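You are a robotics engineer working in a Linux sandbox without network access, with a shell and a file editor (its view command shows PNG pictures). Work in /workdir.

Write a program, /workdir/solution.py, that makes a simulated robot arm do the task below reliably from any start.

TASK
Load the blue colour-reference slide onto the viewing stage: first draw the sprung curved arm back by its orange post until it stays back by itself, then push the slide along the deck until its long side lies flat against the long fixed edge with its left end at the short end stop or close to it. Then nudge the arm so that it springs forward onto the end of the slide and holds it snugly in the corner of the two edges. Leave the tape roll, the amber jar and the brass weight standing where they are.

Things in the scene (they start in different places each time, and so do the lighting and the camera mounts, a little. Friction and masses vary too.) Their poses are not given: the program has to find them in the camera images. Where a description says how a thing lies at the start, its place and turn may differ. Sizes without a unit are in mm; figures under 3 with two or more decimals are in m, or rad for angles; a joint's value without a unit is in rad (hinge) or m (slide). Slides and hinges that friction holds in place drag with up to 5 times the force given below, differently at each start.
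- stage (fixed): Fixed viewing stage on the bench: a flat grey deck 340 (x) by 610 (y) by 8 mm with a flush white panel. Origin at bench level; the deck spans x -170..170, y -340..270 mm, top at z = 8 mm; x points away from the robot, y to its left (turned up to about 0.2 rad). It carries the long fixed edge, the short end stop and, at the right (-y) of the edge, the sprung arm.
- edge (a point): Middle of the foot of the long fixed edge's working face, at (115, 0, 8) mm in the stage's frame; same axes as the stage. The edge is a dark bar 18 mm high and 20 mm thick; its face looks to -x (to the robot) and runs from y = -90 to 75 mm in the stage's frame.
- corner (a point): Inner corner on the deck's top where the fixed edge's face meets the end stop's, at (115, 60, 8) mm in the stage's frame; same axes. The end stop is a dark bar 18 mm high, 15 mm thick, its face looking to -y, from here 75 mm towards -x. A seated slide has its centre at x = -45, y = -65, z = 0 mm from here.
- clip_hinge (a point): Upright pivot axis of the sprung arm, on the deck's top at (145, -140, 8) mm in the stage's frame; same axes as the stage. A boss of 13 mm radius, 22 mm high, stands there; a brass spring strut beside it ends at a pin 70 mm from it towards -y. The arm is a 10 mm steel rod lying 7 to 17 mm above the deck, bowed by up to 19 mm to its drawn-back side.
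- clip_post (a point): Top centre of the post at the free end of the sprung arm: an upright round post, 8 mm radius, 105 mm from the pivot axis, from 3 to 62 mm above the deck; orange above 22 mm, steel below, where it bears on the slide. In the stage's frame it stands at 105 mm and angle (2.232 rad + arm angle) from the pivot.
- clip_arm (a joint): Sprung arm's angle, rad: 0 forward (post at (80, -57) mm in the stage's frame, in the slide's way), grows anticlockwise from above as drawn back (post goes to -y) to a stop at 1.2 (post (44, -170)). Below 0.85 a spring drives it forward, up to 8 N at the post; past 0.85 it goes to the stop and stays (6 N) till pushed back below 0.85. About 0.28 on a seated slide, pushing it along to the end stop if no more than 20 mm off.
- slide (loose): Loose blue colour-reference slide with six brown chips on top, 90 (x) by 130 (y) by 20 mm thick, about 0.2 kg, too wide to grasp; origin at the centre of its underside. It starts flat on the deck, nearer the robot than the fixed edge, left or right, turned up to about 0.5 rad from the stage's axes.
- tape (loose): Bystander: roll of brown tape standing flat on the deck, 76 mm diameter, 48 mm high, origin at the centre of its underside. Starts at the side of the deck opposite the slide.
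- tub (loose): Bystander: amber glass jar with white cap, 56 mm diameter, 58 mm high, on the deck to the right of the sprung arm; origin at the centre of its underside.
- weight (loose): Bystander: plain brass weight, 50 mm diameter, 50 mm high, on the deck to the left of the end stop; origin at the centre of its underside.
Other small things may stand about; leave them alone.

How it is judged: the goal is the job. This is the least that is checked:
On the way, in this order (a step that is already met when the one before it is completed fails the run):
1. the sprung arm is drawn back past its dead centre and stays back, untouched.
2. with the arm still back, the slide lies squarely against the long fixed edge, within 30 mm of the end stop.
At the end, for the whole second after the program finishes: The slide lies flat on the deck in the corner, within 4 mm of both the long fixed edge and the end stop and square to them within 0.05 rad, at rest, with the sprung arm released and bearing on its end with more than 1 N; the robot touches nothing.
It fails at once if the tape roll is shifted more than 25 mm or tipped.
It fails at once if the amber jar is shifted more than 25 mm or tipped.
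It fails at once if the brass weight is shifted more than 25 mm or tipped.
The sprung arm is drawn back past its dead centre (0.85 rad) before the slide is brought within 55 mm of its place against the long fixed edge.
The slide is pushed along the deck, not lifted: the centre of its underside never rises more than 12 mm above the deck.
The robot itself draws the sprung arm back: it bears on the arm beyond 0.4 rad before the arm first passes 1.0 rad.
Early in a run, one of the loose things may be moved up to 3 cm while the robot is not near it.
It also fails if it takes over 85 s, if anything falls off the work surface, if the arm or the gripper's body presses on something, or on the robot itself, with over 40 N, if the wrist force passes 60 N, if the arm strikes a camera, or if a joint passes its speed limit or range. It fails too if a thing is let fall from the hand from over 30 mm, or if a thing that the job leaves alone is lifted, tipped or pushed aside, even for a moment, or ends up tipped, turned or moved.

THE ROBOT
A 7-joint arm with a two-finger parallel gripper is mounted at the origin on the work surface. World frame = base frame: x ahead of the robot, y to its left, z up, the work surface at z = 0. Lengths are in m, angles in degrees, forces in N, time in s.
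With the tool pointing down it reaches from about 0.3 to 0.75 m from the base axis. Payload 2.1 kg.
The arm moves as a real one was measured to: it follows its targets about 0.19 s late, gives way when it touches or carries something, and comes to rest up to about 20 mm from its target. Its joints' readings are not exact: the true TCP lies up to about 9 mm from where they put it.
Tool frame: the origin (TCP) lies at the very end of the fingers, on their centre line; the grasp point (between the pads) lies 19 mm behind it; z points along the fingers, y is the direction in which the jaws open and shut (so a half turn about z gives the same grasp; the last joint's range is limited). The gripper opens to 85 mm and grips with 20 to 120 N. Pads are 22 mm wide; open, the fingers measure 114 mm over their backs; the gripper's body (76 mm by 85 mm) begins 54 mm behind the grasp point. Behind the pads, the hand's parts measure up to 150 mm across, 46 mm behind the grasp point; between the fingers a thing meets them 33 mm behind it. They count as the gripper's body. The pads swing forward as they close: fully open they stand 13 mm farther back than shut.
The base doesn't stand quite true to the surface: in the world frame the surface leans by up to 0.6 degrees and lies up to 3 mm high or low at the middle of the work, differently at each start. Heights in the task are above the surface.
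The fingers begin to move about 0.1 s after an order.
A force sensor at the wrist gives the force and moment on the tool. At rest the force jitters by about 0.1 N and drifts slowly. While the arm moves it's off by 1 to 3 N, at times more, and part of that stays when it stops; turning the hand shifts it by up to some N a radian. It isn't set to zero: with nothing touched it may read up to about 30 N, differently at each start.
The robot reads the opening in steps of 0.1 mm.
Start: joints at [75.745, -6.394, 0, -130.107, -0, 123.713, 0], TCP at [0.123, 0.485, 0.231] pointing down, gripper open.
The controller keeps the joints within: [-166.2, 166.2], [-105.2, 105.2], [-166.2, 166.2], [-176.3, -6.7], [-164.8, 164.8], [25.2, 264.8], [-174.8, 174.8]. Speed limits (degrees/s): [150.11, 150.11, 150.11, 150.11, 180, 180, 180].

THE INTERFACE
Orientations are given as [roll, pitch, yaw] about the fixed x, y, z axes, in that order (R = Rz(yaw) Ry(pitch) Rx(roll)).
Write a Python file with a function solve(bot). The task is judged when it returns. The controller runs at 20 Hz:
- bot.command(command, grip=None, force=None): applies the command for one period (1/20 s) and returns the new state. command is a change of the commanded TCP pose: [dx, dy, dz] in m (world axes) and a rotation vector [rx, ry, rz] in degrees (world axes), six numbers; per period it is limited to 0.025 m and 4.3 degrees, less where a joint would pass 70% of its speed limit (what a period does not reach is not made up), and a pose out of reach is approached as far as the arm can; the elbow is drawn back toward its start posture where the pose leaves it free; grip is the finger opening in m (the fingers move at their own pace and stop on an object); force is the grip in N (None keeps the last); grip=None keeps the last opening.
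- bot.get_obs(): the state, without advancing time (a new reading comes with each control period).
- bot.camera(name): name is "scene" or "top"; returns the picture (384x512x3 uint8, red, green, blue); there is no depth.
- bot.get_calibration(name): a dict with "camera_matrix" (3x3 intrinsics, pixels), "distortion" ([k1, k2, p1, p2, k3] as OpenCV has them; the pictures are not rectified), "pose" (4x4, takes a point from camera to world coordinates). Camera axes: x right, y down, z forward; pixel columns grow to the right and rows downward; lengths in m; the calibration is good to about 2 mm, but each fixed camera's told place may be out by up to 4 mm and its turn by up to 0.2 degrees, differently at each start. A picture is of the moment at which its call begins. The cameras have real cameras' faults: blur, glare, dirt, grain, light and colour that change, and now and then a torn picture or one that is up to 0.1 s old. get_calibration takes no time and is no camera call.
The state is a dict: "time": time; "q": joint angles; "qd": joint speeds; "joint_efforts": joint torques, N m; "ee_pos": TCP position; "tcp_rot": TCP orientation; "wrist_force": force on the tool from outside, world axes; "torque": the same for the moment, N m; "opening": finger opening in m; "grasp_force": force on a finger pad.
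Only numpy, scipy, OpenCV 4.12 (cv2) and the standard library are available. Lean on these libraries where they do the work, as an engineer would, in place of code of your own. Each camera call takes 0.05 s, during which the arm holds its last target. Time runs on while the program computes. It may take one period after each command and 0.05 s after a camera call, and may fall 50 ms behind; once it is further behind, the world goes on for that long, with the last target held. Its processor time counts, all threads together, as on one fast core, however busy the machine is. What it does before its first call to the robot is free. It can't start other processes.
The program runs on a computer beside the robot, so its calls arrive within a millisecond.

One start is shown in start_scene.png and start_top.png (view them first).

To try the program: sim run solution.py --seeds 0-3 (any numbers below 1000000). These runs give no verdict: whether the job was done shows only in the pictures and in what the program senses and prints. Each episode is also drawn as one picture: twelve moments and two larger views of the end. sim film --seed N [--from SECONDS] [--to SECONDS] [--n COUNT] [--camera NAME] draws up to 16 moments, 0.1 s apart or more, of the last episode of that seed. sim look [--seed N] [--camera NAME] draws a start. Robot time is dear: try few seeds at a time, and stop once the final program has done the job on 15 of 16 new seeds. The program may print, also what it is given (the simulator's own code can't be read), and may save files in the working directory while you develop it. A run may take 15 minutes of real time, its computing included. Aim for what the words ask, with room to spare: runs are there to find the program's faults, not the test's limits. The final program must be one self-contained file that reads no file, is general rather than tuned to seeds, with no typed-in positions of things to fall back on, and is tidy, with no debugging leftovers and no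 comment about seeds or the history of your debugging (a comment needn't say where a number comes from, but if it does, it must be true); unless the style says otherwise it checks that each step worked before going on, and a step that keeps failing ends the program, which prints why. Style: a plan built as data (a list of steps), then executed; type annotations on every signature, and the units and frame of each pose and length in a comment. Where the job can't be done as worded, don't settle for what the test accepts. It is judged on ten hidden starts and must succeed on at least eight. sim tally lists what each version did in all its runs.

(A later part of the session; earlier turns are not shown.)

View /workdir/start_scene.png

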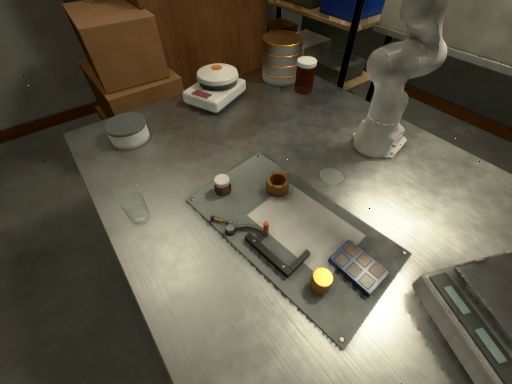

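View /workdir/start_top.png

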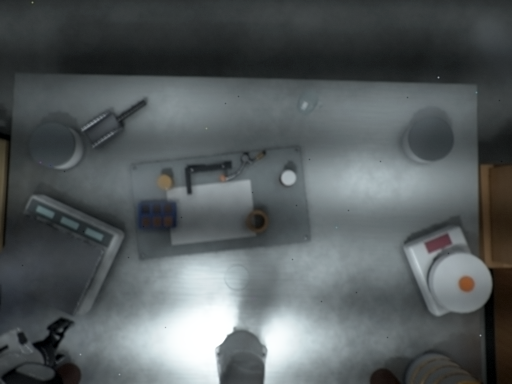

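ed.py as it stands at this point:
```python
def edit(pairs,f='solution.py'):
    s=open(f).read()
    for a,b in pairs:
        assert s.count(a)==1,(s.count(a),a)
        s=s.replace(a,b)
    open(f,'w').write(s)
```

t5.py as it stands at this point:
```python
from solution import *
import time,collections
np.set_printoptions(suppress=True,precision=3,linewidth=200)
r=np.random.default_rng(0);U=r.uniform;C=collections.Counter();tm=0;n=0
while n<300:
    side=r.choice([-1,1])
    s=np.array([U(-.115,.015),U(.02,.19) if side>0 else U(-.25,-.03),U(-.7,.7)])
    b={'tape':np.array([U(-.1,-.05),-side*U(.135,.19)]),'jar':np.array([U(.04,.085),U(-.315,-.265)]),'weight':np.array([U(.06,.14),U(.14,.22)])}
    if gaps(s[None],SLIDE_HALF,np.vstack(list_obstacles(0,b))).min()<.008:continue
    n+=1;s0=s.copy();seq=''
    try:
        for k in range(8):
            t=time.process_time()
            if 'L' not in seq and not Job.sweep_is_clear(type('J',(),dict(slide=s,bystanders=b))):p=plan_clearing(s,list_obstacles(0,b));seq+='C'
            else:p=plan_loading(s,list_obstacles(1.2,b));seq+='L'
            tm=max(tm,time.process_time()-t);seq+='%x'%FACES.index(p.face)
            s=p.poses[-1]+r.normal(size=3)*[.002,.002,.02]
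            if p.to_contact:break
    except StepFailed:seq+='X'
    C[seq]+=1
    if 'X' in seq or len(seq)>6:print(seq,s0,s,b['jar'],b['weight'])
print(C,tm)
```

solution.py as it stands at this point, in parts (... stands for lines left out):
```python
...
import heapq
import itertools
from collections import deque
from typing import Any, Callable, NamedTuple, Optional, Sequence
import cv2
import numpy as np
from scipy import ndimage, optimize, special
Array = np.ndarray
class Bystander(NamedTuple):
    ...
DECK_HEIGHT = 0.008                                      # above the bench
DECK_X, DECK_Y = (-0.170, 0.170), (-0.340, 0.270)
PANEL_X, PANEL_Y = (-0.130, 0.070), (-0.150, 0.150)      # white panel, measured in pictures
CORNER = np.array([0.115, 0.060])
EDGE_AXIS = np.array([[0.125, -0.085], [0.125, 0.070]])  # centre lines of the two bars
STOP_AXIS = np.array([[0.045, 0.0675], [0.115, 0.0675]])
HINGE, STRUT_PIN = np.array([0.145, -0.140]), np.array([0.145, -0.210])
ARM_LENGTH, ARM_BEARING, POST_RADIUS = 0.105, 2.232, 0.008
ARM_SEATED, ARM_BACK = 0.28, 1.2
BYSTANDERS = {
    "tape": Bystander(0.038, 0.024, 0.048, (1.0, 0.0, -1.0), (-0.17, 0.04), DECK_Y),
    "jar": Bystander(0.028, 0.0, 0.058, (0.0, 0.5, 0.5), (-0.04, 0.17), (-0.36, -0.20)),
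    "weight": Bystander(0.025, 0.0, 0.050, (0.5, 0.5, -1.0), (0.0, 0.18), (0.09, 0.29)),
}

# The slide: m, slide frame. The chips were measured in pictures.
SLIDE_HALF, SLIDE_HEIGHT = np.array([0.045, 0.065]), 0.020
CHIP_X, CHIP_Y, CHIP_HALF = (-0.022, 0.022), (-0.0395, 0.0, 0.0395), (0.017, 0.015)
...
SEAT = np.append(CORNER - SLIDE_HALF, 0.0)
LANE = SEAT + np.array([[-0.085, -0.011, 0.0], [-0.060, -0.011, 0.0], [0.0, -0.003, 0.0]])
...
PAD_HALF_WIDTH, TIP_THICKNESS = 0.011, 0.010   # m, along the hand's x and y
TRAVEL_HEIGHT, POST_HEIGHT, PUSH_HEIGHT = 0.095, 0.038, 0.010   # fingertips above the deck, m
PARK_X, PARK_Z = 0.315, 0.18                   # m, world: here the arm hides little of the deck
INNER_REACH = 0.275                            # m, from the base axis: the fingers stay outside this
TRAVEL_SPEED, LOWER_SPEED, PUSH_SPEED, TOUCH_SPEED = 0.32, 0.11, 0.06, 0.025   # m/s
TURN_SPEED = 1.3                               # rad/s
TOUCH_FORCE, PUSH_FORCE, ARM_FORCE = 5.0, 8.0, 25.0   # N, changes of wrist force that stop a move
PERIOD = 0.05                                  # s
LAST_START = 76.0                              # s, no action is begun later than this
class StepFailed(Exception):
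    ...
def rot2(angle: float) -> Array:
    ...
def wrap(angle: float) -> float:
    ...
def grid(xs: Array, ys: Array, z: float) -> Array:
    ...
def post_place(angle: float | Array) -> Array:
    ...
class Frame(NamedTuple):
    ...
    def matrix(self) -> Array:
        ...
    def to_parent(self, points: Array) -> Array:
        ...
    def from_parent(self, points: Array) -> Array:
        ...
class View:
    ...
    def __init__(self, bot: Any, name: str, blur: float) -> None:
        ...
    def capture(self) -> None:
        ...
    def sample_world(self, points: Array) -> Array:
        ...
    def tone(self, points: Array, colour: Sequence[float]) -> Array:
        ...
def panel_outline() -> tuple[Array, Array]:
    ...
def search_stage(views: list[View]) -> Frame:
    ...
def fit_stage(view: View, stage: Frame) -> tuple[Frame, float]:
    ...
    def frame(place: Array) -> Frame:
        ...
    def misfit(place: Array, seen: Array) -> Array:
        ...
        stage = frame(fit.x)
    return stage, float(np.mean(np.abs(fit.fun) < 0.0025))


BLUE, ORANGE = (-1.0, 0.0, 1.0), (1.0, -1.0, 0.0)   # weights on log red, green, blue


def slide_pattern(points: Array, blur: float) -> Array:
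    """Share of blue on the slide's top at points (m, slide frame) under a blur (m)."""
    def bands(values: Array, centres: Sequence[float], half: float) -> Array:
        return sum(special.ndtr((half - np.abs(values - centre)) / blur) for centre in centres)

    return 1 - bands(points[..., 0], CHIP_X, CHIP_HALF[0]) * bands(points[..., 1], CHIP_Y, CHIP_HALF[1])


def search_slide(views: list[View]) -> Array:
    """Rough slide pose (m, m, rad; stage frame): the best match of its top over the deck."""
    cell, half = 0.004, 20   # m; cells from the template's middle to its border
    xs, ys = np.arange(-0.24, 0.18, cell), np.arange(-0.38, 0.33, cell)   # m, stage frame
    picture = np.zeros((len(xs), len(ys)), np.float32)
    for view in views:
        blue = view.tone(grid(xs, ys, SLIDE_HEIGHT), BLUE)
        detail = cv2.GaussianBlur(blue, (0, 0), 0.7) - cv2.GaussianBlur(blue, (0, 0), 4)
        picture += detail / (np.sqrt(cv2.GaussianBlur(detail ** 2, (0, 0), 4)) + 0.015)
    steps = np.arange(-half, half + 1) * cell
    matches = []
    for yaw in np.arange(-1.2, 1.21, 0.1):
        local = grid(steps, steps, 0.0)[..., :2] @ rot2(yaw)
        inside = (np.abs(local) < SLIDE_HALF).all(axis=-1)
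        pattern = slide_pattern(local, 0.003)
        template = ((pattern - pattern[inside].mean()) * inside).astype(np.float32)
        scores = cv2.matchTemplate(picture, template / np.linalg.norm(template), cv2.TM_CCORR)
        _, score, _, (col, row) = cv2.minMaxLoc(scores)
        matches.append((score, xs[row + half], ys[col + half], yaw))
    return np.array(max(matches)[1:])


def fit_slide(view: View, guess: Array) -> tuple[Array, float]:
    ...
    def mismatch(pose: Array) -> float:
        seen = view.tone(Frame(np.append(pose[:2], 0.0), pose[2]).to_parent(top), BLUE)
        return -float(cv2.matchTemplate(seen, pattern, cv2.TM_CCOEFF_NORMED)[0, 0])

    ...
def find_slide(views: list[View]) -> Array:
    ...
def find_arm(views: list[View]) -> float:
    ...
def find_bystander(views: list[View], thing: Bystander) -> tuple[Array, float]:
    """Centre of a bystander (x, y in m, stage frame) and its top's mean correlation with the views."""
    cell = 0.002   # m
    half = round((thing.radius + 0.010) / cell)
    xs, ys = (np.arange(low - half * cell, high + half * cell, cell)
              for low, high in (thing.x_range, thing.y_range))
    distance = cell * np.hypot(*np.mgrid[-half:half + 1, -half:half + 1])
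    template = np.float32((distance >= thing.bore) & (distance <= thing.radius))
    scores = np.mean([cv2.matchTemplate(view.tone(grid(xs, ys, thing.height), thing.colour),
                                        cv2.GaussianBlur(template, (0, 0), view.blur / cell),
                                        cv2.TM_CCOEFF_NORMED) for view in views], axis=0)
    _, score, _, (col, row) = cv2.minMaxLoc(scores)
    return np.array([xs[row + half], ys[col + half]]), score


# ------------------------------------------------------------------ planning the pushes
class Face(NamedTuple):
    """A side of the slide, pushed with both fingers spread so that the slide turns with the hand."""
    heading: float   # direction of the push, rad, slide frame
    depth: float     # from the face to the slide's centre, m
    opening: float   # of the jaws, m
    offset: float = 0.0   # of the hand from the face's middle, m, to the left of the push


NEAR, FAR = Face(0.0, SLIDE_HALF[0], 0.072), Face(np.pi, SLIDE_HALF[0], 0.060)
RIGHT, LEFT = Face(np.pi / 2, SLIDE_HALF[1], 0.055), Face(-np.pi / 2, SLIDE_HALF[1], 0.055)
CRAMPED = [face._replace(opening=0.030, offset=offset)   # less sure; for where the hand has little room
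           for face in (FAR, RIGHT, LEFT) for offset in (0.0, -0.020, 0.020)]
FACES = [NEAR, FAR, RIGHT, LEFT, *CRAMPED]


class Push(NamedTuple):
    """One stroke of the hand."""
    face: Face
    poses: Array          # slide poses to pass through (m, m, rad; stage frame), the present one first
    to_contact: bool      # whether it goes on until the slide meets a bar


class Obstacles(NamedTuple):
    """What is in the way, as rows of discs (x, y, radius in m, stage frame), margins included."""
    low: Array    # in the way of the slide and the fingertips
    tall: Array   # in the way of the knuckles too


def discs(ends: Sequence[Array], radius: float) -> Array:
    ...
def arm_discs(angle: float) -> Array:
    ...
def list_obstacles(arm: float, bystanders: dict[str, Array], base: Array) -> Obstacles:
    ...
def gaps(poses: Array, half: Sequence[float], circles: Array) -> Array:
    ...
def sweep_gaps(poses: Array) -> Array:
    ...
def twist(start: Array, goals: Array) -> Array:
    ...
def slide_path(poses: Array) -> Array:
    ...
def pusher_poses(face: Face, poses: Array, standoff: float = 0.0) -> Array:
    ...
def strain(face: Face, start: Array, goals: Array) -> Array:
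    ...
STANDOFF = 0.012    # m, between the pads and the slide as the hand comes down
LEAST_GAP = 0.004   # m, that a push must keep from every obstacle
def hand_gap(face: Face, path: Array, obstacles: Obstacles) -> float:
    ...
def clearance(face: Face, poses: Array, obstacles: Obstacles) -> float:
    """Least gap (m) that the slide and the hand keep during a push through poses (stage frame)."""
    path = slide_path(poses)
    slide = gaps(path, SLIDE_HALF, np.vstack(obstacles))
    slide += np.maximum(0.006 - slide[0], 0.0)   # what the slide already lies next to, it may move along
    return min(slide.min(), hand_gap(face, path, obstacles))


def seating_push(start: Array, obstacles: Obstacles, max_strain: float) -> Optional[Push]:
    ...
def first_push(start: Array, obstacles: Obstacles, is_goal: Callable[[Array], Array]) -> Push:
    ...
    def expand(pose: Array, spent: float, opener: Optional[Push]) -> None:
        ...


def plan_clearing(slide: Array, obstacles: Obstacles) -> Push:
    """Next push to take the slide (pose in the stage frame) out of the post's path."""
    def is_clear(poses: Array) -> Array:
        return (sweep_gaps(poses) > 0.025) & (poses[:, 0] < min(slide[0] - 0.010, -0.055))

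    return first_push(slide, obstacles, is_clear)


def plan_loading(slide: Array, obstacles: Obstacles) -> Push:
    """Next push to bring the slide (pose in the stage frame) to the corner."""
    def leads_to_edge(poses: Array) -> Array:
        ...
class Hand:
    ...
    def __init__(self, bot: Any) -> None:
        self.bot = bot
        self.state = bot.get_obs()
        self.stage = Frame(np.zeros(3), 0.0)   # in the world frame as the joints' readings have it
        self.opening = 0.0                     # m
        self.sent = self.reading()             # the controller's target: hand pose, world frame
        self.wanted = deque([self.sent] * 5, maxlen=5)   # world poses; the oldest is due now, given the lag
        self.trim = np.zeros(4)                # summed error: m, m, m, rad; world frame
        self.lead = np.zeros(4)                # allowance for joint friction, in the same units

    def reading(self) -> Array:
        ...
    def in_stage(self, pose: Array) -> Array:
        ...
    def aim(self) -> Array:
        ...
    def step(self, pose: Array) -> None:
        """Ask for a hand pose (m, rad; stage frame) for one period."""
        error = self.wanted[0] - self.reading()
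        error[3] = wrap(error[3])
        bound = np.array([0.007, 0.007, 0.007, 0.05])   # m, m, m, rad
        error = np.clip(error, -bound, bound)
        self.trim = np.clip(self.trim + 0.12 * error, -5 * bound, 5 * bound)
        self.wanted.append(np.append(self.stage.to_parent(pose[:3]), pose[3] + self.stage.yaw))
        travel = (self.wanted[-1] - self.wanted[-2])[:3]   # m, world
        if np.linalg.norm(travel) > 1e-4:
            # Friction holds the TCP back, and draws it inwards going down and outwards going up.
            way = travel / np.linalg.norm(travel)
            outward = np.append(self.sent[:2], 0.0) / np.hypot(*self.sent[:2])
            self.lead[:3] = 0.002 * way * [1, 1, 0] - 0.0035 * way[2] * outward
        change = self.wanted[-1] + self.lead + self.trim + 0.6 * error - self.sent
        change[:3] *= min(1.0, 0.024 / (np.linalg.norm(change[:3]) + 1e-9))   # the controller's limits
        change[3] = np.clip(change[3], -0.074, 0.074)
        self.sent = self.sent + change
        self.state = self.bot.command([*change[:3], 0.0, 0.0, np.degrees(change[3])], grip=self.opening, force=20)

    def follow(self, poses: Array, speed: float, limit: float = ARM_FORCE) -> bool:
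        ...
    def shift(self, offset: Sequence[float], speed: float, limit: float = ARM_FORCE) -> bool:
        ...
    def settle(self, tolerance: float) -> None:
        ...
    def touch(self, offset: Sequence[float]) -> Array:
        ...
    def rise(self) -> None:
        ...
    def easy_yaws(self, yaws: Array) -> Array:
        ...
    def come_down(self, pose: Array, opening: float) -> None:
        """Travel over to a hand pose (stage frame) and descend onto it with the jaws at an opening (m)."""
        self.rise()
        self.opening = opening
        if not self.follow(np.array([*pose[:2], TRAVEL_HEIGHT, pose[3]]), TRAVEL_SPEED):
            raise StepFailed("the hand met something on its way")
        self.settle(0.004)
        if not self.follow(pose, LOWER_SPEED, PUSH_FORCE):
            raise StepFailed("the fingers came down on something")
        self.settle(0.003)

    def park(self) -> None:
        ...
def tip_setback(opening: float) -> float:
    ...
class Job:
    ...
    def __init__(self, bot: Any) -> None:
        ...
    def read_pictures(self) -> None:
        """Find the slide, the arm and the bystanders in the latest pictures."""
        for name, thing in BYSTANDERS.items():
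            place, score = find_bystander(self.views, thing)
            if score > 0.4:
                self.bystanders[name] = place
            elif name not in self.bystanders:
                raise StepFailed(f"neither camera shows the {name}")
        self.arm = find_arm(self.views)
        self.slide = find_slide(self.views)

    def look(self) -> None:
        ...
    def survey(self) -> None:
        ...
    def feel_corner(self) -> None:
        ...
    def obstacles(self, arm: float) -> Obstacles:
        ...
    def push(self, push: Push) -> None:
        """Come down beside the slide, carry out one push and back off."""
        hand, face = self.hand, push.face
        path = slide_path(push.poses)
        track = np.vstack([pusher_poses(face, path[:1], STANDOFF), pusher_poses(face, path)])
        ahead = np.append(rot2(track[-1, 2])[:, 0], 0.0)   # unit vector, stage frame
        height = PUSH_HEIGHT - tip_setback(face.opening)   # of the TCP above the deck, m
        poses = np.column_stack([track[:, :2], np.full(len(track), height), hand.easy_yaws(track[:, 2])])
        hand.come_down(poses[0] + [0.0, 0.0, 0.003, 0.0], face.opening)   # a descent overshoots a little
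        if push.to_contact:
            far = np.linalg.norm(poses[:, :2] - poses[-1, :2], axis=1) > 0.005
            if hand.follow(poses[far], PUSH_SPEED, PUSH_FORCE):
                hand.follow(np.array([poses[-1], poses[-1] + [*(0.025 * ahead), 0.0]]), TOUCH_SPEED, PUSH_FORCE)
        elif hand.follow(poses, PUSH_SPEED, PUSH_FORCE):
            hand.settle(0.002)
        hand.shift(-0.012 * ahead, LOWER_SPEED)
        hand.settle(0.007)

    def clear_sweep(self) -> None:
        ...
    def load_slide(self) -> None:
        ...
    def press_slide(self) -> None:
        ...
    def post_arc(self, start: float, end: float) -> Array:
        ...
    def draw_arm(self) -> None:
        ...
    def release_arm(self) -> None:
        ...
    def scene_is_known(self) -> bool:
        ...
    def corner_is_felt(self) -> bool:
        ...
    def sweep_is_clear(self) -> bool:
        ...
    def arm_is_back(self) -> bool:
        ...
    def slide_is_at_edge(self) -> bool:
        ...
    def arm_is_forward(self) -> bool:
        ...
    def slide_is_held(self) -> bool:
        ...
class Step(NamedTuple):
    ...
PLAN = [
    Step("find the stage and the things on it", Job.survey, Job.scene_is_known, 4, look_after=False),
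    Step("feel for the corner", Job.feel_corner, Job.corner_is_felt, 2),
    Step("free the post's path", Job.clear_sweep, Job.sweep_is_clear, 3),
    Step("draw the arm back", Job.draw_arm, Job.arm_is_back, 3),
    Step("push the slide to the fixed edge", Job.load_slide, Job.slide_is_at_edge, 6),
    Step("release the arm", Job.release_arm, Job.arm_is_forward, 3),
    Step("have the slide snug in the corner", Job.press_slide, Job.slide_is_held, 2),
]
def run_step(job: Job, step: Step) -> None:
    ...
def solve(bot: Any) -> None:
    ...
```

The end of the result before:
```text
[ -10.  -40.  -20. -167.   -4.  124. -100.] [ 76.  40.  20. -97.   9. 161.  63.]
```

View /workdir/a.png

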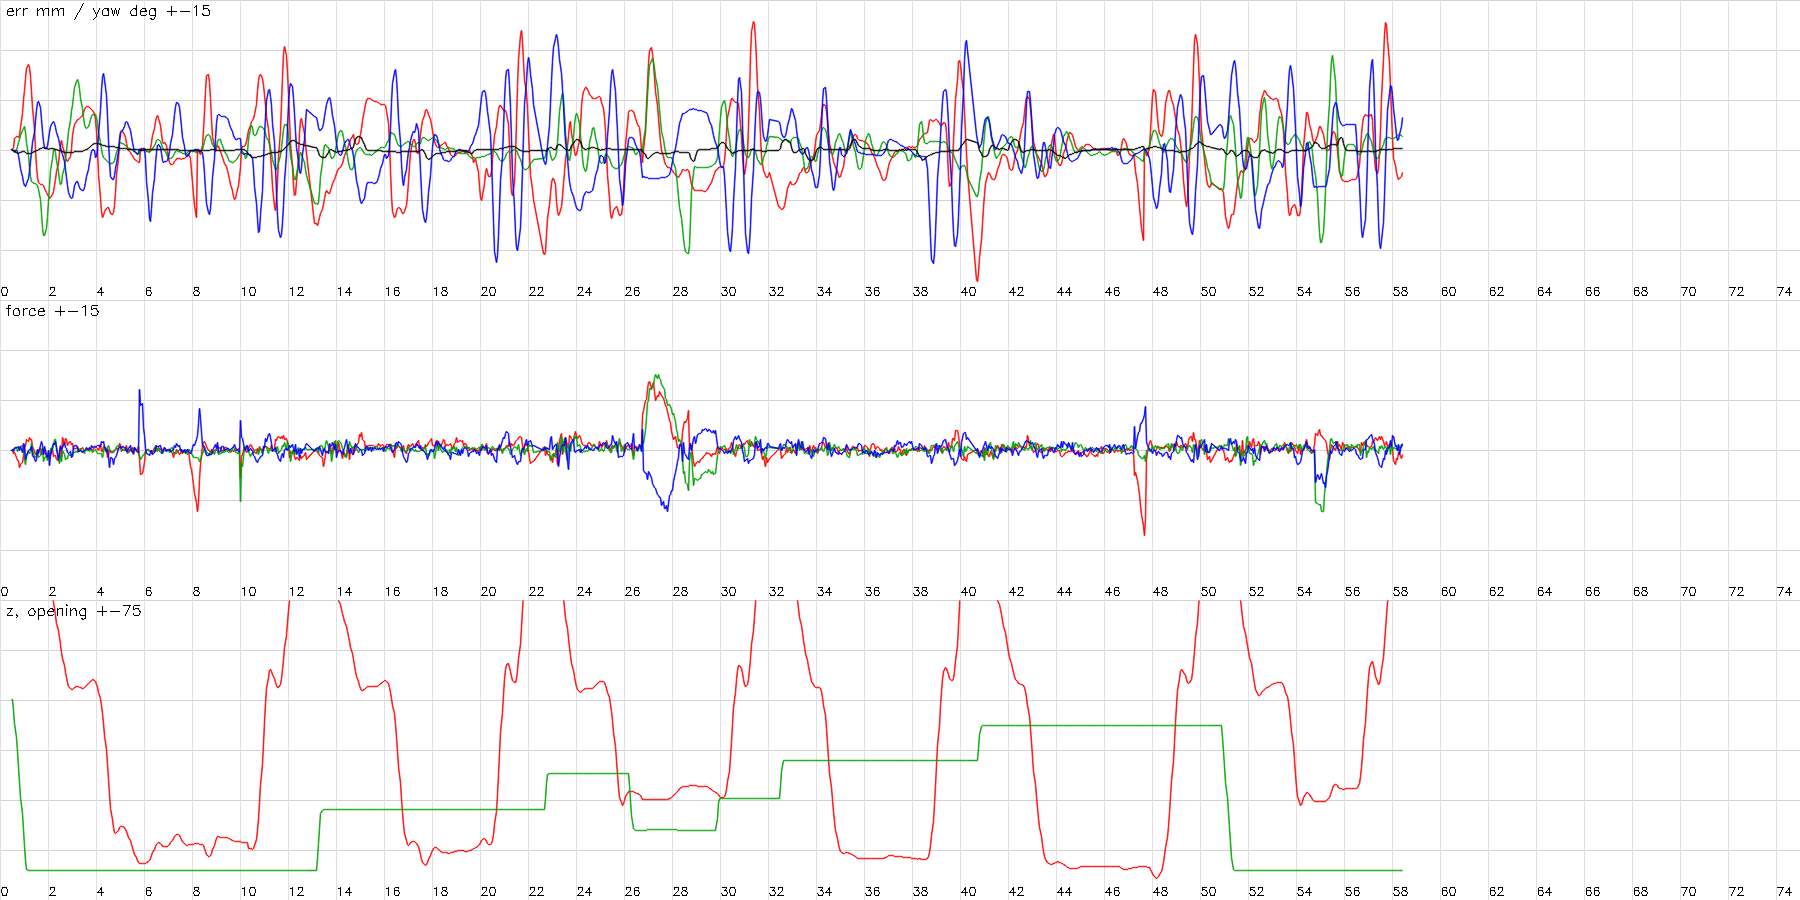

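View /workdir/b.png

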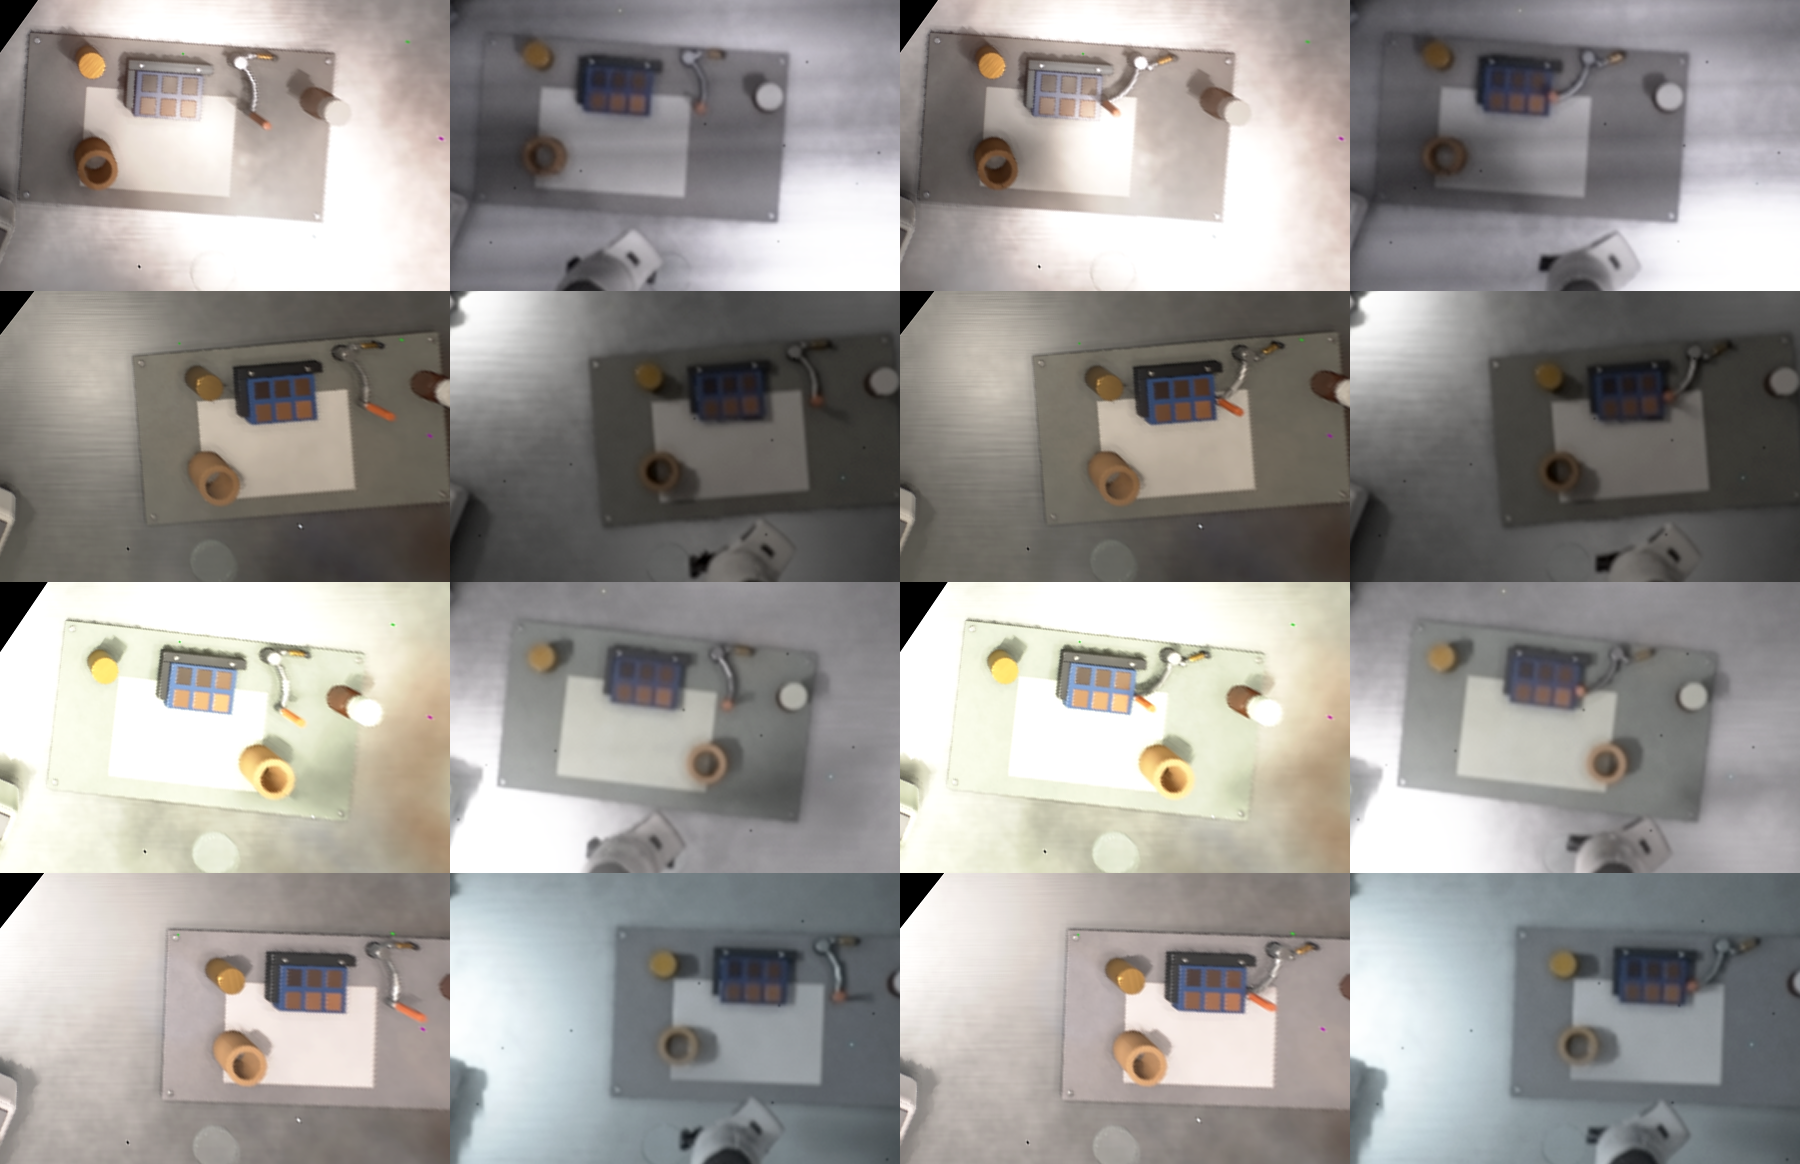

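```bash
cd /workdir; python3 - <<'E'
from ed import edit
s=open('solution.py').read()
a=s.index("    template = np.float32((distance");b=s.index("    _, score, _, (col, row) = cv2.minMaxLoc(scores)\n    return np.array([xs")
edit([(s[a:b],'''    top = np.float32((distance >= thing.bore) & (distance <= thing.radius))
    scores = np.mean([correlate(view.tone(grid(xs, ys, thing.height), thing.colour),
                                cv2.GaussianBlur(top, (0, 0), view.blur / cell)) for view in views], axis=0)
'''),
('''def slide_pattern(''','''def correlate(picture: Array, template: Array) -> Array:
    """Correlation at each placing of the template, faded where the picture is blank, as under glare."""
    scores = cv2.matchTemplate(picture, template, cv2.TM_CCOEFF_NORMED)
    contrast = cv2.matchTemplate(picture, template, cv2.TM_CCOEFF) / (template.var() * template.size)
    return scores * np.minimum(np.abs(contrast) / 0.08, 1.0)


def slide_pattern('''),
('cv2.matchTemplate(seen, pattern, cv2.TM_CCOEFF_NORMED)[0, 0]','correlate(seen, pattern)[0, 0]'),
('''    tall: Array   # in the way of the knuckles too
''','''    tall: Array   # in the way of the knuckles too
    max_x: float = np.inf   # m, stage frame: the slide's centre may go no farther
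'''),
('''    path = slide_path(poses)
    slide = gaps''','''    path = slide_path(poses)
    if path[:, 0].max() > obstacles.max_x:
        return 0.0
    slide = gaps'''),
('''out of the post's path."""''','''out of the post's path, well short of the edge."""'''),
('-0.055))','-0.040))'),
('first_push(slide, obstacles, is_clear)','first_push(slide, obstacles._replace(max_x=max(slide[0], SEAT[0] - 0.070)), is_clear)'),
('''        self.settle(0.004)
        if not self.follow(pose''','''        self.settle(0.008)
        if not self.follow(pose'''),
('hand.shift(-0.012 * ahead, LOWER_SPEED)','hand.shift(-0.012 * ahead + [0.0, 0.0, 0.004], LOWER_SPEED)'),
])
E
cat > t6.py <<'E'
from solution import *
import pickle,glob,sys
np.set_printoptions(suppress=True,precision=2,linewidth=200)
obs=pickle.load(open('data/s0.pkl','rb'))['obs']
class B:
    def __init__(s,I,C):s.I=I;s.C=C;s.k=0
    def get_calibration(s,n):return s.C[n=='top']
    def get_obs(s):return obs
    def camera(s,n):return s.I[s.k][n=='top']
for f in sorted(glob.glob('data/r*.pkl')):
    L,I,C=pickle.load(open(f,'rb'));b=B(I,C);j=Job(b);j.survey();R=[];P=[]
    for b.k in range(len(I)):
        for v in j.views:v.capture()
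        j.read_pictures();r=[find_bystander(j.views,t) for t in BYSTANDERS.values()]
        R.append([q for p,q in r]+[fit_slide(v,j.slide)[1] for v in j.views]);P.append([p for p,q in r])
    d=np.diff(L[:,3],prepend=0);m=(d<-.001)&(L[:,7]<.055)
    print(f,np.min(R,0),'panel',np.array([fit_stage(v,v.stage)[1] for v in j.views]),'moved',np.ptp(P,axis=0).max(1)*1e3,'descent err %.1f'%(1e3*np.linalg.norm(L[m,5:7]-L[m,1:3],axis=1).max()),'q4 %.0f q7 %.0f'%(L[:,16].min(),abs(L[:,19]).max()))
E
python3 t6.py; cat solution.py hooks.py > dbg.py; sim run dbg.py --seeds 102,116,126,144,140
```

```text
data/r12807.pkl [0.43 0.62 0.88 0.94 0.68] panel [0.78 0.84] moved [4. 0. 0.] descent err 6.6 q4 -166 q7 113
data/r13952.pkl [0.58 0.46 0.91 0.82 0.66] panel [0.76 0.86] moved [2. 2. 0.] descent err 6.7 q4 -167 q7 100
data/r63114.pkl [0.52 0.82 0.88 0.91 0.69] panel [0.79 0.88] moved [2. 0. 0.] descent err 7.1 q4 -172 q7 94
data/r8352.pkl [0.6  0.83 0.86 0.83 0.7 ] panel [0.71 0.88] moved [0. 0. 0.] descent err 7.0 q4 -164 q7 151
data/r89963.pkl [0.58 0.84 0.91 0.91 0.7 ] panel [0.73 0.86] moved [2. 2. 0.] descent err 7.4 q4 -172 q7 103
data/r92563.pkl [0.52 0.83 0.89 0.88 0.72] panel [0.71 0.89] moved [2. 2. 0.] descent err 7.1 q4 -165 q7 136
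data/r93172.pkl [0.58 0.74 0.87 0.9  0.65] panel [0.89 0.81] moved [2. 0. 0.] descent err 6.8 q4 -172 q7 114
seed 102: stopped at 11.49 s: the program stopped with an error, or used up its computing time (11.49 s, 0.14 s of it while the program computed)
  peaks (forces smoothed over 0.04 s; joint_speed as a share of its limit): {'wrist_N': 6.3, 'joint_speed': 0.46}
  printed:
    Traceback (most recent call last):
      File "/workdir/dbg.py", line 855, in solve
        _s(bot)
        ~~^^^^^
      File "/workdir/dbg.py", line 827, in solve
        run_step(job, step)
        ~~~~~~~~^^^^^^^^^^^
      File "/workdir/dbg.py", line 806, in run_step
        if step.check(job):
           ~~~~~~~~~~^^^^^
      File "/workdir/dbg.py", line 763, in sweep_is_clear
        plan_loading(self.slide, self.obstacles(ARM_BACK))
        ~~~~~~~~~~~~^^^^^^^^^^^^^^^^^^^^^^^^^^^^^^^^^^^^^^
      File "/workdir/dbg.py", line 502, in plan_loading
        return seating_push(slide, obstacles, 1.0) or first_push(slide, obstacles, leads_to_edge)
                                                      ~~~~~~~~~~^^^^^^^^^^^^^^^^^^^^^^^^^^^^^^^^^
      File "/workdir/dbg.py", line 445, in first_push
        goals = is_goal(lattice)
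      File "/workdir/dbg.py", line 496, in leads_to_edge
        and seating_push(pose, obstacles, 0.65) is not None for pose in poses])
            ~~~~~~~~~~~~^^^^^^^^^^^^^^^^^^^^^^^
      File "/workdir/dbg.py", line 430, in seating_push
        if strain(NEAR, start, poses[1:2])[0] < max_strain and clearance(NEAR, poses[:-1], obstacles) > LEAST_GAP:
                                                               ~~~~~~~~~^^^^^^^^^^^^^^^^^^^^^^^^^^^^^
      File "/workdir/dbg.py", line 421, in clearance
        slide = gaps(path, SLIDE_HALF, np.vstack(obstacles))
                                       ~~~~~~~~~^^^^^^^^^^^
    ValueError: all the input array dimensions except for the concatenation axis must match exactly, but along dimension 1, the array at index 0 has size 3 and the array at index 2 has size 1
    0.0 look [-66.3 145.  461.1] arm 0.00 [ -54 -160] [  80 -290] [126 154]
      5.1 touch [85.  24.4  0.7] setback 0.0
      6.9 touch [105.1  23.5   9.9] setback 0.0
      8.6 touch [79.  41.7 11.7] setback 0.0
    11.2 look [-66.3 145.  461.4] arm 0.00 [ -54 -160] [  82 -290] [126 154]
seed 116: stopped at 12.22 s: the program stopped with an error, or used up its computing time (12.22 s, 0.17 s of it while the program computed)
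  peaks (forces smoothed over 0.04 s; joint_speed as a share of its limit): {'wrist_N': 6.64, 'joint_speed': 0.43}
  printed:
    Traceback (most recent call last):
      File "/workdir/dbg.py", line 855, in solve
        _s(bot)
        ~~^^^^^
      File "/workdir/dbg.py", line 827, in solve
        run_step(job, step)
        ~~~~~~~~^^^^^^^^^^^
      File "/workdir/dbg.py", line 806, in run_step
        if step.check(job):
           ~~~~~~~~~~^^^^^
      File "/workdir/dbg.py", line 763, in sweep_is_clear
        plan_loading(self.slide, self.obstacles(ARM_BACK))
        ~~~~~~~~~~~~^^^^^^^^^^^^^^^^^^^^^^^^^^^^^^^^^^^^^^
      File "/workdir/dbg.py", line 502, in plan_loading
        return seating_push(slide, obstacles, 1.0) or first_push(slide, obstacles, leads_to_edge)
                                                      ~~~~~~~~~~^^^^^^^^^^^^^^^^^^^^^^^^^^^^^^^^^
      File "/workdir/dbg.py", line 445, in first_push
        goals = is_goal(lattice)
      File "/workdir/dbg.py", line 496, in leads_to_edge
        and seating_push(pose, obstacles, 0.65) is not None for pose in poses])
            ~~~~~~~~~~~~^^^^^^^^^^^^^^^^^^^^^^^
      File "/workdir/dbg.py", line 430, in seating_push
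        if strain(NEAR, start, poses[1:2])[0] < max_strain and clearance(NEAR, poses[:-1], obstacles) > LEAST_GAP:
                                                               ~~~~~~~~~^^^^^^^^^^^^^^^^^^^^^^^^^^^^^
      File "/workdir/dbg.py", line 421, in clearance
        slide = gaps(path, SLIDE_HALF, np.vstack(obstacles))
                                       ~~~~~~~~~^^^^^^^^^^^
    ValueError: all the input array dimensions except for the concatenation axis must match exactly, but along dimension 1, the array at index 0 has size 3 and the array at index 2 has size 1
    0.0 look [ -4.2 176.6  39.9] arm 0.00 [ -72 -156] [  88 -282] [128 196]
      4.9 touch [84.4 23.7  4.9] setback 0.0
      7.2 touch [108.3  24.   14.9] setback 0.0
      9.2 touch [84.2 40.1 17. ] setback 0.0
    11.9 look [ -4.3 176.6  41.4] arm 0.00 [ -74 -156] [  88 -282] [128 196]
seed 126: stopped at 12.42 s: the program stopped with an error, or used up its computing time (12.42 s, 0.17 s of it while the program computed)
  peaks (forces smoothed over 0.04 s; joint_speed as a share of its limit): {'wrist_N': 6.69, 'joint_speed': 0.46}
  printed:
    Traceback (most recent call last):
      File "/workdir/dbg.py", line 855, in solve
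        _s(bot)
        ~~^^^^^
      File "/workdir/dbg.py", line 827, in solve
        run_step(job, step)
        ~~~~~~~~^^^^^^^^^^^
      File "/workdir/dbg.py", line 813, in run_step
        step.action(job)
        ~~~~~~~~~~~^^^^^
      File "/workdir/dbg.py", line 714, in clear_sweep
        self.push(plan_clearing(self.slide, self.obstacles(self.arm)))
                  ~~~~~~~~~~~~~^^^^^^^^^^^^^^^^^^^^^^^^^^^^^^^^^^^^^^
      File "/workdir/dbg.py", line 489, in plan_clearing
        return first_push(slide, obstacles._replace(max_x=max(slide[0], SEAT[0] - 0.070)), is_clear)
      File "/workdir/dbg.py", line 471, in first_push
        gap = clearance(face, poses, obstacles)
      File "/workdir/dbg.py", line 421, in clearance
        slide = gaps(path, SLIDE_HALF, np.vstack(obstacles))
                                       ~~~~~~~~~^^^^^^^^^^^
    ValueError: all the input array dimensions except for the concatenation axis must match exactly, but along dimension 1, the array at index 0 has size 3 and the array at index 2 has size 1
    0.0 look [   8.8 -146.4  321.8] arm 0.00 [-80 122] [  52 -292] [ 68 204]
      5.3 touch [83.8 23.8  0.1] setback 0.0
      7.4 touch [104.8  24.    9.4] setback 0.0
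      9.3 touch [79.7 41.9 11.1] setback 0.0
    12.1 look [   8.8 -146.3  321.7] arm 0.00 [-80 122] [  52 -292] [ 68 204]
seed 144: stopped at 12.57 s: the program stopped with an error, or used up its computing time (12.57 s, 0.17 s of it while the program computed)
  peaks (forces smoothed over 0.04 s; joint_speed as a share of its limit): {'wrist_N': 8.29, 'joint_speed': 0.43}
  printed:
    Traceback (most recent call last):
      File "/workdir/dbg.py", line 855, in solve
        _s(bot)
        ~~^^^^^
      File "/workdir/dbg.py", line 827, in solve
        run_step(job, step)
        ~~~~~~~~^^^^^^^^^^^
      File "/workdir/dbg.py", line 806, in run_step
        if step.check(job):
           ~~~~~~~~~~^^^^^
      File "/workdir/dbg.py", line 763, in sweep_is_clear
        plan_loading(self.slide, self.obstacles(ARM_BACK))
        ~~~~~~~~~~~~^^^^^^^^^^^^^^^^^^^^^^^^^^^^^^^^^^^^^^
      File "/workdir/dbg.py", line 502, in plan_loading
        return seating_push(slide, obstacles, 1.0) or first_push(slide, obstacles, leads_to_edge)
               ~~~~~~~~~~~~^^^^^^^^^^^^^^^^^^^^^^^
      File "/workdir/dbg.py", line 430, in seating_push
        if strain(NEAR, start, poses[1:2])[0] < max_strain and clearance(NEAR, poses[:-1], obstacles) > LEAST_GAP:
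                                                               ~~~~~~~~~^^^^^^^^^^^^^^^^^^^^^^^^^^^^^
      File "/workdir/dbg.py", line 421, in clearance
        slide = gaps(path, SLIDE_HALF, np.vstack(obstacles))
                                       ~~~~~~~~~^^^^^^^^^^^
    ValueError: all the input array dimensions except for the concatenation axis must match exactly, but along dimension 1, the array at index 0 has size 3 and the array at index 2 has size 1
    0.0 look [-45.7  25.3 -45.1] arm 0.00 [ -66 -162] [  52 -304] [118 150]
      5.3 touch [85.1 23.3  4.8] setback 0.0
      7.5 touch [107.9  23.6  14.5] setback 0.0
      9.5 touch [82.4 42.3 15.8] setback 0.0
    12.3 look [-45.6  25.4 -48.4] arm 0.00 [ -66 -160] [  52 -304] [118 150]
seed 140: stopped at 11.97 s: the program stopped with an error, or used up its computing time (11.97 s, 0.17 s of it while the program computed)
  peaks (forces smoothed over 0.04 s; joint_speed as a share of its limit): {'wrist_N': 8.0, 'joint_speed': 0.44}
  printed:
    Traceback (most recent call last):
      File "/workdir/dbg.py", line 855, in solve
        _s(bot)
        ~~^^^^^
      File "/workdir/dbg.py", line 827, in solve
        run_step(job, step)
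        ~~~~~~~~^^^^^^^^^^^
      File "/workdir/dbg.py", line 806, in run_step
        if step.check(job):
           ~~~~~~~~~~^^^^^
      File "/workdir/dbg.py", line 763, in sweep_is_clear
        plan_loading(self.slide, self.obstacles(ARM_BACK))
        ~~~~~~~~~~~~^^^^^^^^^^^^^^^^^^^^^^^^^^^^^^^^^^^^^^
      File "/workdir/dbg.py", line 502, in plan_loading
        return seating_push(slide, obstacles, 1.0) or first_push(slide, obstacles, leads_to_edge)
                                                      ~~~~~~~~~~^^^^^^^^^^^^^^^^^^^^^^^^^^^^^^^^^
      File "/workdir/dbg.py", line 445, in first_push
        goals = is_goal(lattice)
      File "/workdir/dbg.py", line 496, in leads_to_edge
        and seating_push(pose, obstacles, 0.65) is not None for pose in poses])
            ~~~~~~~~~~~~^^^^^^^^^^^^^^^^^^^^^^^
      File "/workdir/dbg.py", line 430, in seating_push
        if strain(NEAR, start, poses[1:2])[0] < max_strain and clearance(NEAR, poses[:-1], obstacles) > LEAST_GAP:
                                                               ~~~~~~~~~^^^^^^^^^^^^^^^^^^^^^^^^^^^^^
      File "/workdir/dbg.py", line 421, in clearance
        slide = gaps(path, SLIDE_HALF, np.vstack(obstacles))
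                                       ~~~~~~~~~^^^^^^^^^^^
    ValueError: all the input array dimensions except for the concatenation axis must match exactly, but along dimension 1, the array at index 0 has size 3 and the array at index 2 has size 1
    0.0 look [-110.6   76.9   12.4] arm 0.00 [ -80 -140] [  50 -292] [ 66 154]
      5.2 touch [84.4 23.8  0.6] setback 0.0
      7.0 touch [104.8  23.6   9.6] setback 0.0
      9.0 touch [79.8 42.3 10.4] setback 0.0
    11.7 look [-110.6   77.    13.1] arm 0.00 [ -80 -140] [  50 -292] [ 66 154]
seed 102 drawn, picture: /workdir/pics/film_26_102.png
seed 116 drawn, picture: /workdir/pics/film_26_116.png
seed 126 drawn, picture: /workdir/pics/film_26_126.png
seed 140 drawn, picture: /workdir/pics/film_26_140.png
seed 144 drawn, picture: /workdir/pics/film_26_144.png
5 run
```

```bash
cd /workdir; python3 - <<'E'
from ed import edit
s=open('solution.py').read()
a=s.index("        travel = (self.wanted[-1]");b=s.index("        change = self.wanted")
edit([(s[a:b],''),(' + self.lead',''),('        self.lead = np.zeros(4)                # allowance for joint friction, in the same units\n',''),
('np.vstack(obstacles))','np.vstack([obstacles.low, obstacles.tall]))')])
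t=open('t5.py').read()
t=t.replace('np.vstack(list_obstacles(0,b))','np.vstack(O(0)[:2])').replace('list_obstacles(0,b)','O(0)').replace('list_obstacles(1.2,b)','O(1.2)').replace('bystanders=b','obstacles=O').replace('    if gaps(','    base=np.array([-U(.47,.61),U(-.1,.1)]);O=lambda a:list_obstacles(a,b,base)\n    if gaps(')
open('t5.py','w').write(t)
E
python3 t5.py
cat > t7.py <<'E'
exec(open('t6.py').read().split('for f in')[0])
def margin(views,thing,hole):
    cell=.002;half=round((thing.radius+.01)/cell)
    xs,ys=(np.arange(l-half*cell,h+half*cell,cell) for l,h in(thing.x_range,thing.y_range))
    d=cell*np.hypot(*np.mgrid[-half:half+1,-half:half+1]);top=np.float32((d<=thing.radius)-hole*(d<thing.bore))
    S=np.mean([correlate(v.tone(grid(xs,ys,thing.height),thing.colour),cv2.GaussianBlur(top,(0,0),v.blur/cell)) for v in views],0)
    _,a,_,p=cv2.minMaxLoc(S);cv2.circle(S,p,14,0,-1);return a,S.max()
D=[pickle.load(open(f,'rb'))[1:] for f in glob.glob('data/r*.pkl')]
for f in glob.glob('data/s*.pkl'):
    d=pickle.load(open(f,'rb'));D.append(([[d['img'][n][0] for n in('scene','top')]],[d['cal'][n] for n in('scene','top')]))
R=[];T,J,W=BYSTANDERS.values()
for I,C in D:
    b=B(I,C);j=Job(b);j.survey()
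    for b.k in range(len(I)):
        for v in j.views:v.capture()
        R.append([margin(j.views,t,h) for t,h in[(T,1.),(T,.5),(T,0.),(T._replace(bore=.02),1.),(J,0.),(J._replace(colour=(-1,1,1)),0.),(W,0.)]])
R=np.array(R);print(R[...,0].min(0),R[...,0].mean(0),(R[...,0]-R[...,1]).min(0),sep='\n')
E
python3 t7.py
```

```text
C2L0LcL0 [-0.008 -0.053  0.117] [ 0.072 -0.01   0.021] [ 0.066 -0.274] [0.103 0.205]
L2L5L3L0 [-0.023  0.129 -0.654] [ 0.068 -0.009 -0.022] [ 0.072 -0.285] [0.073 0.22 ]
C2L1L0L0 [-0.031 -0.068  0.384] [ 0.07  -0.007 -0.012] [ 0.053 -0.297] [0.096 0.219]
X [-0.037  0.106 -0.578] [-0.037  0.106 -0.578] [ 0.051 -0.275] [0.068 0.202]
L3L9L3L0 [-0.025  0.152  0.522] [ 0.07  -0.006 -0.007] [ 0.077 -0.303] [0.099 0.166]
X [-0.024  0.096 -0.428] [-0.024  0.096 -0.428] [ 0.079 -0.305] [0.072 0.179]
C2L6L0L0 [ 0.008 -0.068  0.396] [ 0.07  -0.008  0.011] [ 0.04  -0.296] [0.128 0.219]
Counter({'L3L0': 100, 'L2L0': 91, 'L0': 15, 'L1L0': 12, 'C1L2L0': 10, 'L9L0': 9, 'C2L0': 7, 'L7L0': 5, 'L0L3L0': 5, 'C3L2L0': 5, 'LbL0': 4, 'C2L1L0': 4, 'L1L3L0': 4, 'L2L3L0': 4, 'L3L2L0': 3, 'LaL0': 3, 'L8L0': 2, 'X': 2, 'C1L9L0': 1, 'C2L0LcL0': 1, 'L0L0': 1, 'CaL2L0': 1, 'L1L2L0': 1, 'L2L5L3L0': 1, 'C2L2L0': 1, 'C2L1L0L0': 1, 'C3L7L0': 1, 'C5L2L0': 1, 'C2L4L0': 1, 'L4L3L0': 1, 'L3L9L3L0': 1, 'C2L6L0': 1, 'C2L6L0L0': 1}) 1.259991394
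[0.43 0.64 0.64 0.54 0.46 0.45 0.78]
[0.57 0.72 0.72 0.65 0.75 0.73 0.89]
[0.2  0.29 0.19 0.26 0.06 0.05 0.43]
```

```bash
cd /workdir; python3 - <<'E'
from ed import edit
edit([('top = np.float32((distance >= thing.bore) & (distance <= thing.radius))','top = np.float32((distance <= thing.radius) - 0.5 * (distance < thing.bore))   # a hole shows some wall'),
('(-0.04, 0.17), (-0.36, -0.20)','(-0.03, 0.15), (-0.34, -0.21)'),('score > 0.4:','score > 0.35:'),
('''CRAMPED = [face._replace(opening=0.030, offset=offset)   # less sure; for where the hand has little room
           for face in (FAR, RIGHT, LEFT) for offset in (0.0, -0.020, 0.020)]''',
'''CRAMPED = [face._replace(opening=opening, offset=offset)   # less sure; for where the hand has little room
           for face in (FAR, RIGHT, LEFT) for opening, offset in [(0.030, 0.0), (0.024, -0.024), (0.024, 0.024)]]''')])
E
python3 t7.py; python3 t5.py && python3 t6.py && cat solution.py hooks.py > dbg.py && sim run dbg.py --seeds 102,116,126,144
```

```text
[0.43 0.64 0.64 0.54 0.46 0.45 0.78]
[0.57 0.72 0.72 0.65 0.75 0.73 0.89]
[0.2  0.29 0.19 0.26 0.06 0.05 0.43]
C2L0LcL0 [-0.008 -0.053  0.117] [ 0.072 -0.01   0.021] [ 0.066 -0.274] [0.103 0.205]
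L3X [-0.109  0.082 -0.314] [-0.089 -0.042  0.451] [ 0.077 -0.276] [0.084 0.176]
C2L0L3L0 [ 0.003 -0.126  0.376] [ 0.07  -0.006 -0.01 ] [ 0.045 -0.28 ] [0.116 0.178]
X [-0.001  0.164  0.416] [-0.001  0.164  0.416] [ 0.06  -0.315] [0.097 0.181]
L3L9L7L0 [-0.02  -0.182  0.314] [ 0.073 -0.011 -0.025] [ 0.071 -0.277] [0.13  0.184]
X [-0.024  0.096 -0.428] [-0.024  0.096 -0.428] [ 0.079 -0.305] [0.072 0.179]
Counter({'L3L0': 98, 'L2L0': 91, 'L0': 15, 'C1L2L0': 14, 'L9L0': 13, 'LbL0': 8, 'C2L0': 8, 'L1L0': 8, 'L7L0': 4, 'C3L2L0': 4, 'L2L3L0': 4, 'L3L2L0': 3, 'C2L1L0': 3, 'LaL0': 3, 'L8L0': 2, 'C2L3L0': 2, 'X': 2, 'C2L6L0': 2, 'C1L9L0': 1, 'C2L0LcL0': 1, 'L0L0': 1, 'CaL2L0': 1, 'L0L3L0': 1, 'C2L2L0': 1, 'L3L7L0': 1, 'L9L3L0': 1, 'L3X': 1, 'C2L0L3L0': 1, 'L4L3L0': 1, 'L6L3L0': 1, 'L5L3L0': 1, 'L9L2L0': 1, 'L3L9L7L0': 1, 'L1L3L0': 1}) 0.7618874590000004
data/r12807.pkl [0.64 0.62 0.88 0.94 0.68] panel [0.78 0.84] moved [2. 0. 0.] descent err 6.6 q4 -166 q7 113
data/r13952.pkl [0.68 0.46 0.91 0.82 0.66] panel [0.76 0.86] moved [2. 2. 0.] descent err 6.7 q4 -167 q7 100
data/r63114.pkl [0.69 0.82 0.88 0.91 0.69] panel [0.79 0.88] moved [0. 0. 0.] descent err 7.1 q4 -172 q7 94
data/r8352.pkl [0.77 0.83 0.86 0.83 0.7 ] panel [0.71 0.88] moved [0. 0. 0.] descent err 7.0 q4 -164 q7 151
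data/r89963.pkl [0.75 0.84 0.91 0.91 0.7 ] panel [0.73 0.86] moved [2. 2. 0.] descent err 7.4 q4 -172 q7 103
data/r92563.pkl [0.71 0.83 0.89 0.88 0.72] panel [0.71 0.89] moved [2. 2. 0.] descent err 7.1 q4 -165 q7 136
data/r93172.pkl [0.67 0.74 0.87 0.9  0.65] panel [0.89 0.81] moved [0. 0. 0.] descent err 6.8 q4 -172 q7 114
seed 102: ran (48.78 s, 0.57 s of it while the program computed)
  peaks (forces smoothed over 0.04 s; joint_speed as a share of its limit): {'wrist_N': 10.02, 'joint_speed': 0.68}
  printed:
    0.0 look [-66.3 145.  461.1] arm 0.00 [ -54 -160] [  80 -290] [126 154]
      5.1 touch [84.9 24.3  0.7] setback 0.0
      7.3 touch [105.7  23.8  11. ] setback 0.0
      9.3 touch [80.1 41.8 12.9] setback 0.0
    11.8 look [-66.3 145.  461.1] arm 0.00 [ -54 -160] [  80 -290] [126 154]
    21.8 look [-66.3 145.  461.4] arm 1.20 [ -54 -160] [  82 -290] [126 154]
      push [-90.  65.  55.   0.] to [-30. -16.   0.]
    31.0 look [-29.9 -17.9  -2.2] arm 1.20 [ -54 -160] [  80 -290] [126 154]
      push [ 0. 45. 72.  0.] to [-15. -16.   0.] [ 10. -16.   0.] [70. -8.  0.]
      37.4 stopped [14.8 -8.2  1.4  3.5]
    40.1 look [70.1 -7.9 -5.9] arm 1.20 [ -54 -160] [  80 -290] [126 154]
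    47.1 look [70.1 -5.4 -4.9] arm 0.26 [ -56 -160] [  80 -290] [126 154]
    Done: the slide is seen (0.1, -0.4) mm and -0.005 rad from its seat, the arm at 0.26 rad.
    log 49978
seed 116: ran (51.27 s, 0.52 s of it while the program computed)
  peaks (forces smoothed over 0.04 s; joint_speed as a share of its limit): {'wrist_N': 9.52, 'joint_speed': 0.5}
  printed:
    0.0 look [ -4.2 176.6  39.9] arm 0.00 [ -72 -156] [  88 -282] [128 196]
      4.9 touch [84.  23.5  4.9] setback 0.0
      7.6 touch [108.2  23.6  14.6] setback 0.0
      9.6 touch [83.6 40.2 15.6] setback 0.0
    12.4 look [ -4.3 176.6  41.1] arm 0.00 [ -74 -158] [  88 -282] [128 196]
    22.5 look [ -4.3 176.7  41.4] arm 1.20 [ -74 -158] [  88 -282] [128 196]
      push [-90.  65.  55.   0.] to [ -60.    6. -200.]
    32.1 look [ -59.1    3.9 -209.8] arm 1.20 [ -74 -158] [  88 -282] [128 196]
      push [ 0. 45. 72.  0.] to [ 10. -16.   0.] [70. -8.  0.]
      39.0 stopped [15.7 -9.   1.5 10.7]
    42.0 look [70.7 -7.   2.2] arm 1.20 [ -74 -158] [  88 -282] [128 196]
    49.6 look [70.4 -5.4 -1.9] arm 0.28 [ -74 -158] [  88 -282] [128 196]
    Done: the slide is seen (0.4, -0.4) mm and -0.002 rad from its seat, the arm at 0.28 rad.
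    log 18109
seed 126: ran (58.89 s, 0.59 s of it while the program computed)
  peaks (forces smoothed over 0.04 s; joint_speed as a share of its limit): {'wrist_N': 9.82, 'joint_speed': 0.49}
  printed:
    0.0 look [   8.8 -146.4  321.8] arm 0.00 [-80 122] [  52 -292] [ 68 204]
      5.3 touch [83.9 23.9  0.1] setback 0.0
      7.6 touch [105.   23.8   9.7] setback 0.0
      9.6 touch [79.1 41.9 11.1] setback 0.0
    12.4 look [   8.8 -146.3  321. ] arm 0.00 [-80 124] [  52 -292] [ 68 204]
      push [90. 65. 55.  0.] to [-45.   6. 200.]
    21.7 look [-49.3   5.  192.1] arm 0.00 [-80 124] [  52 -292] [ 68 204]
    31.9 look [-49.3   5.1 192.4] arm 1.20 [-80 124] [  52 -292] [ 68 204]
      push [180.  45.  60.   0.] to [-90. -16. 200.]
    39.3 look [-91.4 -11.4 185.4] arm 1.20 [-80 124] [  52 -292] [ 68 204]
      push [ 0. 45. 72.  0.] to [-15. -16.   0.] [ 10. -16.   0.] [70. -8.  0.]
      46.3 stopped [14.8 -8.3  1.9 -0.7]
    49.3 look [69.7 -5.1 -8.5] arm 1.20 [-80 122] [  52 -292] [ 68 204]
    57.2 look [69.9 -4.7 -2.5] arm 0.25 [-80 124] [  52 -292] [ 68 204]
    Done: the slide is seen (-0.1, 0.3) mm and -0.002 rad from its seat, the arm at 0.25 rad.
    log 43577
seed 144: ran (48.25 s, 0.5 s of it while the program computed)
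  peaks (forces smoothed over 0.04 s; joint_speed as a share of its limit): {'wrist_N': 9.71, 'joint_speed': 0.5}
  printed:
    0.0 look [-45.7  25.3 -45.1] arm 0.00 [ -66 -162] [  52 -304] [118 150]
      5.2 touch [84.7 23.5  4.9] setback 0.0
      7.9 touch [108.1  23.5  14.8] setback 0.0
      10.0 touch [82.2 42.3 16.3] setback 0.0
    12.7 look [-45.6  25.4 -49.8] arm 0.00 [ -66 -162] [  52 -304] [118 150]
    22.8 look [-45.6  25.4 -49.6] arm 1.19 [ -66 -162] [  52 -304] [118 150]
      push [-90.  65.  55.   0.] to [-45. -16.   0.]
    29.7 look [-46.9 -16.6  -6.5] arm 1.19 [ -66 -162] [  52 -304] [118 152]
      push [ 0. 45. 72.  0.] to [-15. -16.   0.] [ 10. -16.   0.] [70. -8.  0.]
      36.3 stopped [15.4 -8.8  1.8  6.9]
    39.3 look [70.5 -7.8  0.5] arm 1.19 [ -66 -162] [  52 -304] [118 150]
    46.6 look [70.5 -5.  -0.5] arm 0.27 [ -68 -162] [  52 -304] [118 150]
    Done: the slide is seen (0.5, 0.0) mm and -0.001 rad from its seat, the arm at 0.27 rad.
    log 99554
seed 102 drawn, picture: /workdir/pics/film_30_102.png
seed 116 drawn, picture: /workdir/pics/film_30_116.png
seed 126 drawn, picture: /workdir/pics/film_30_126.png
seed 144 drawn, picture: /workdir/pics/film_30_144.png
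4 run
```

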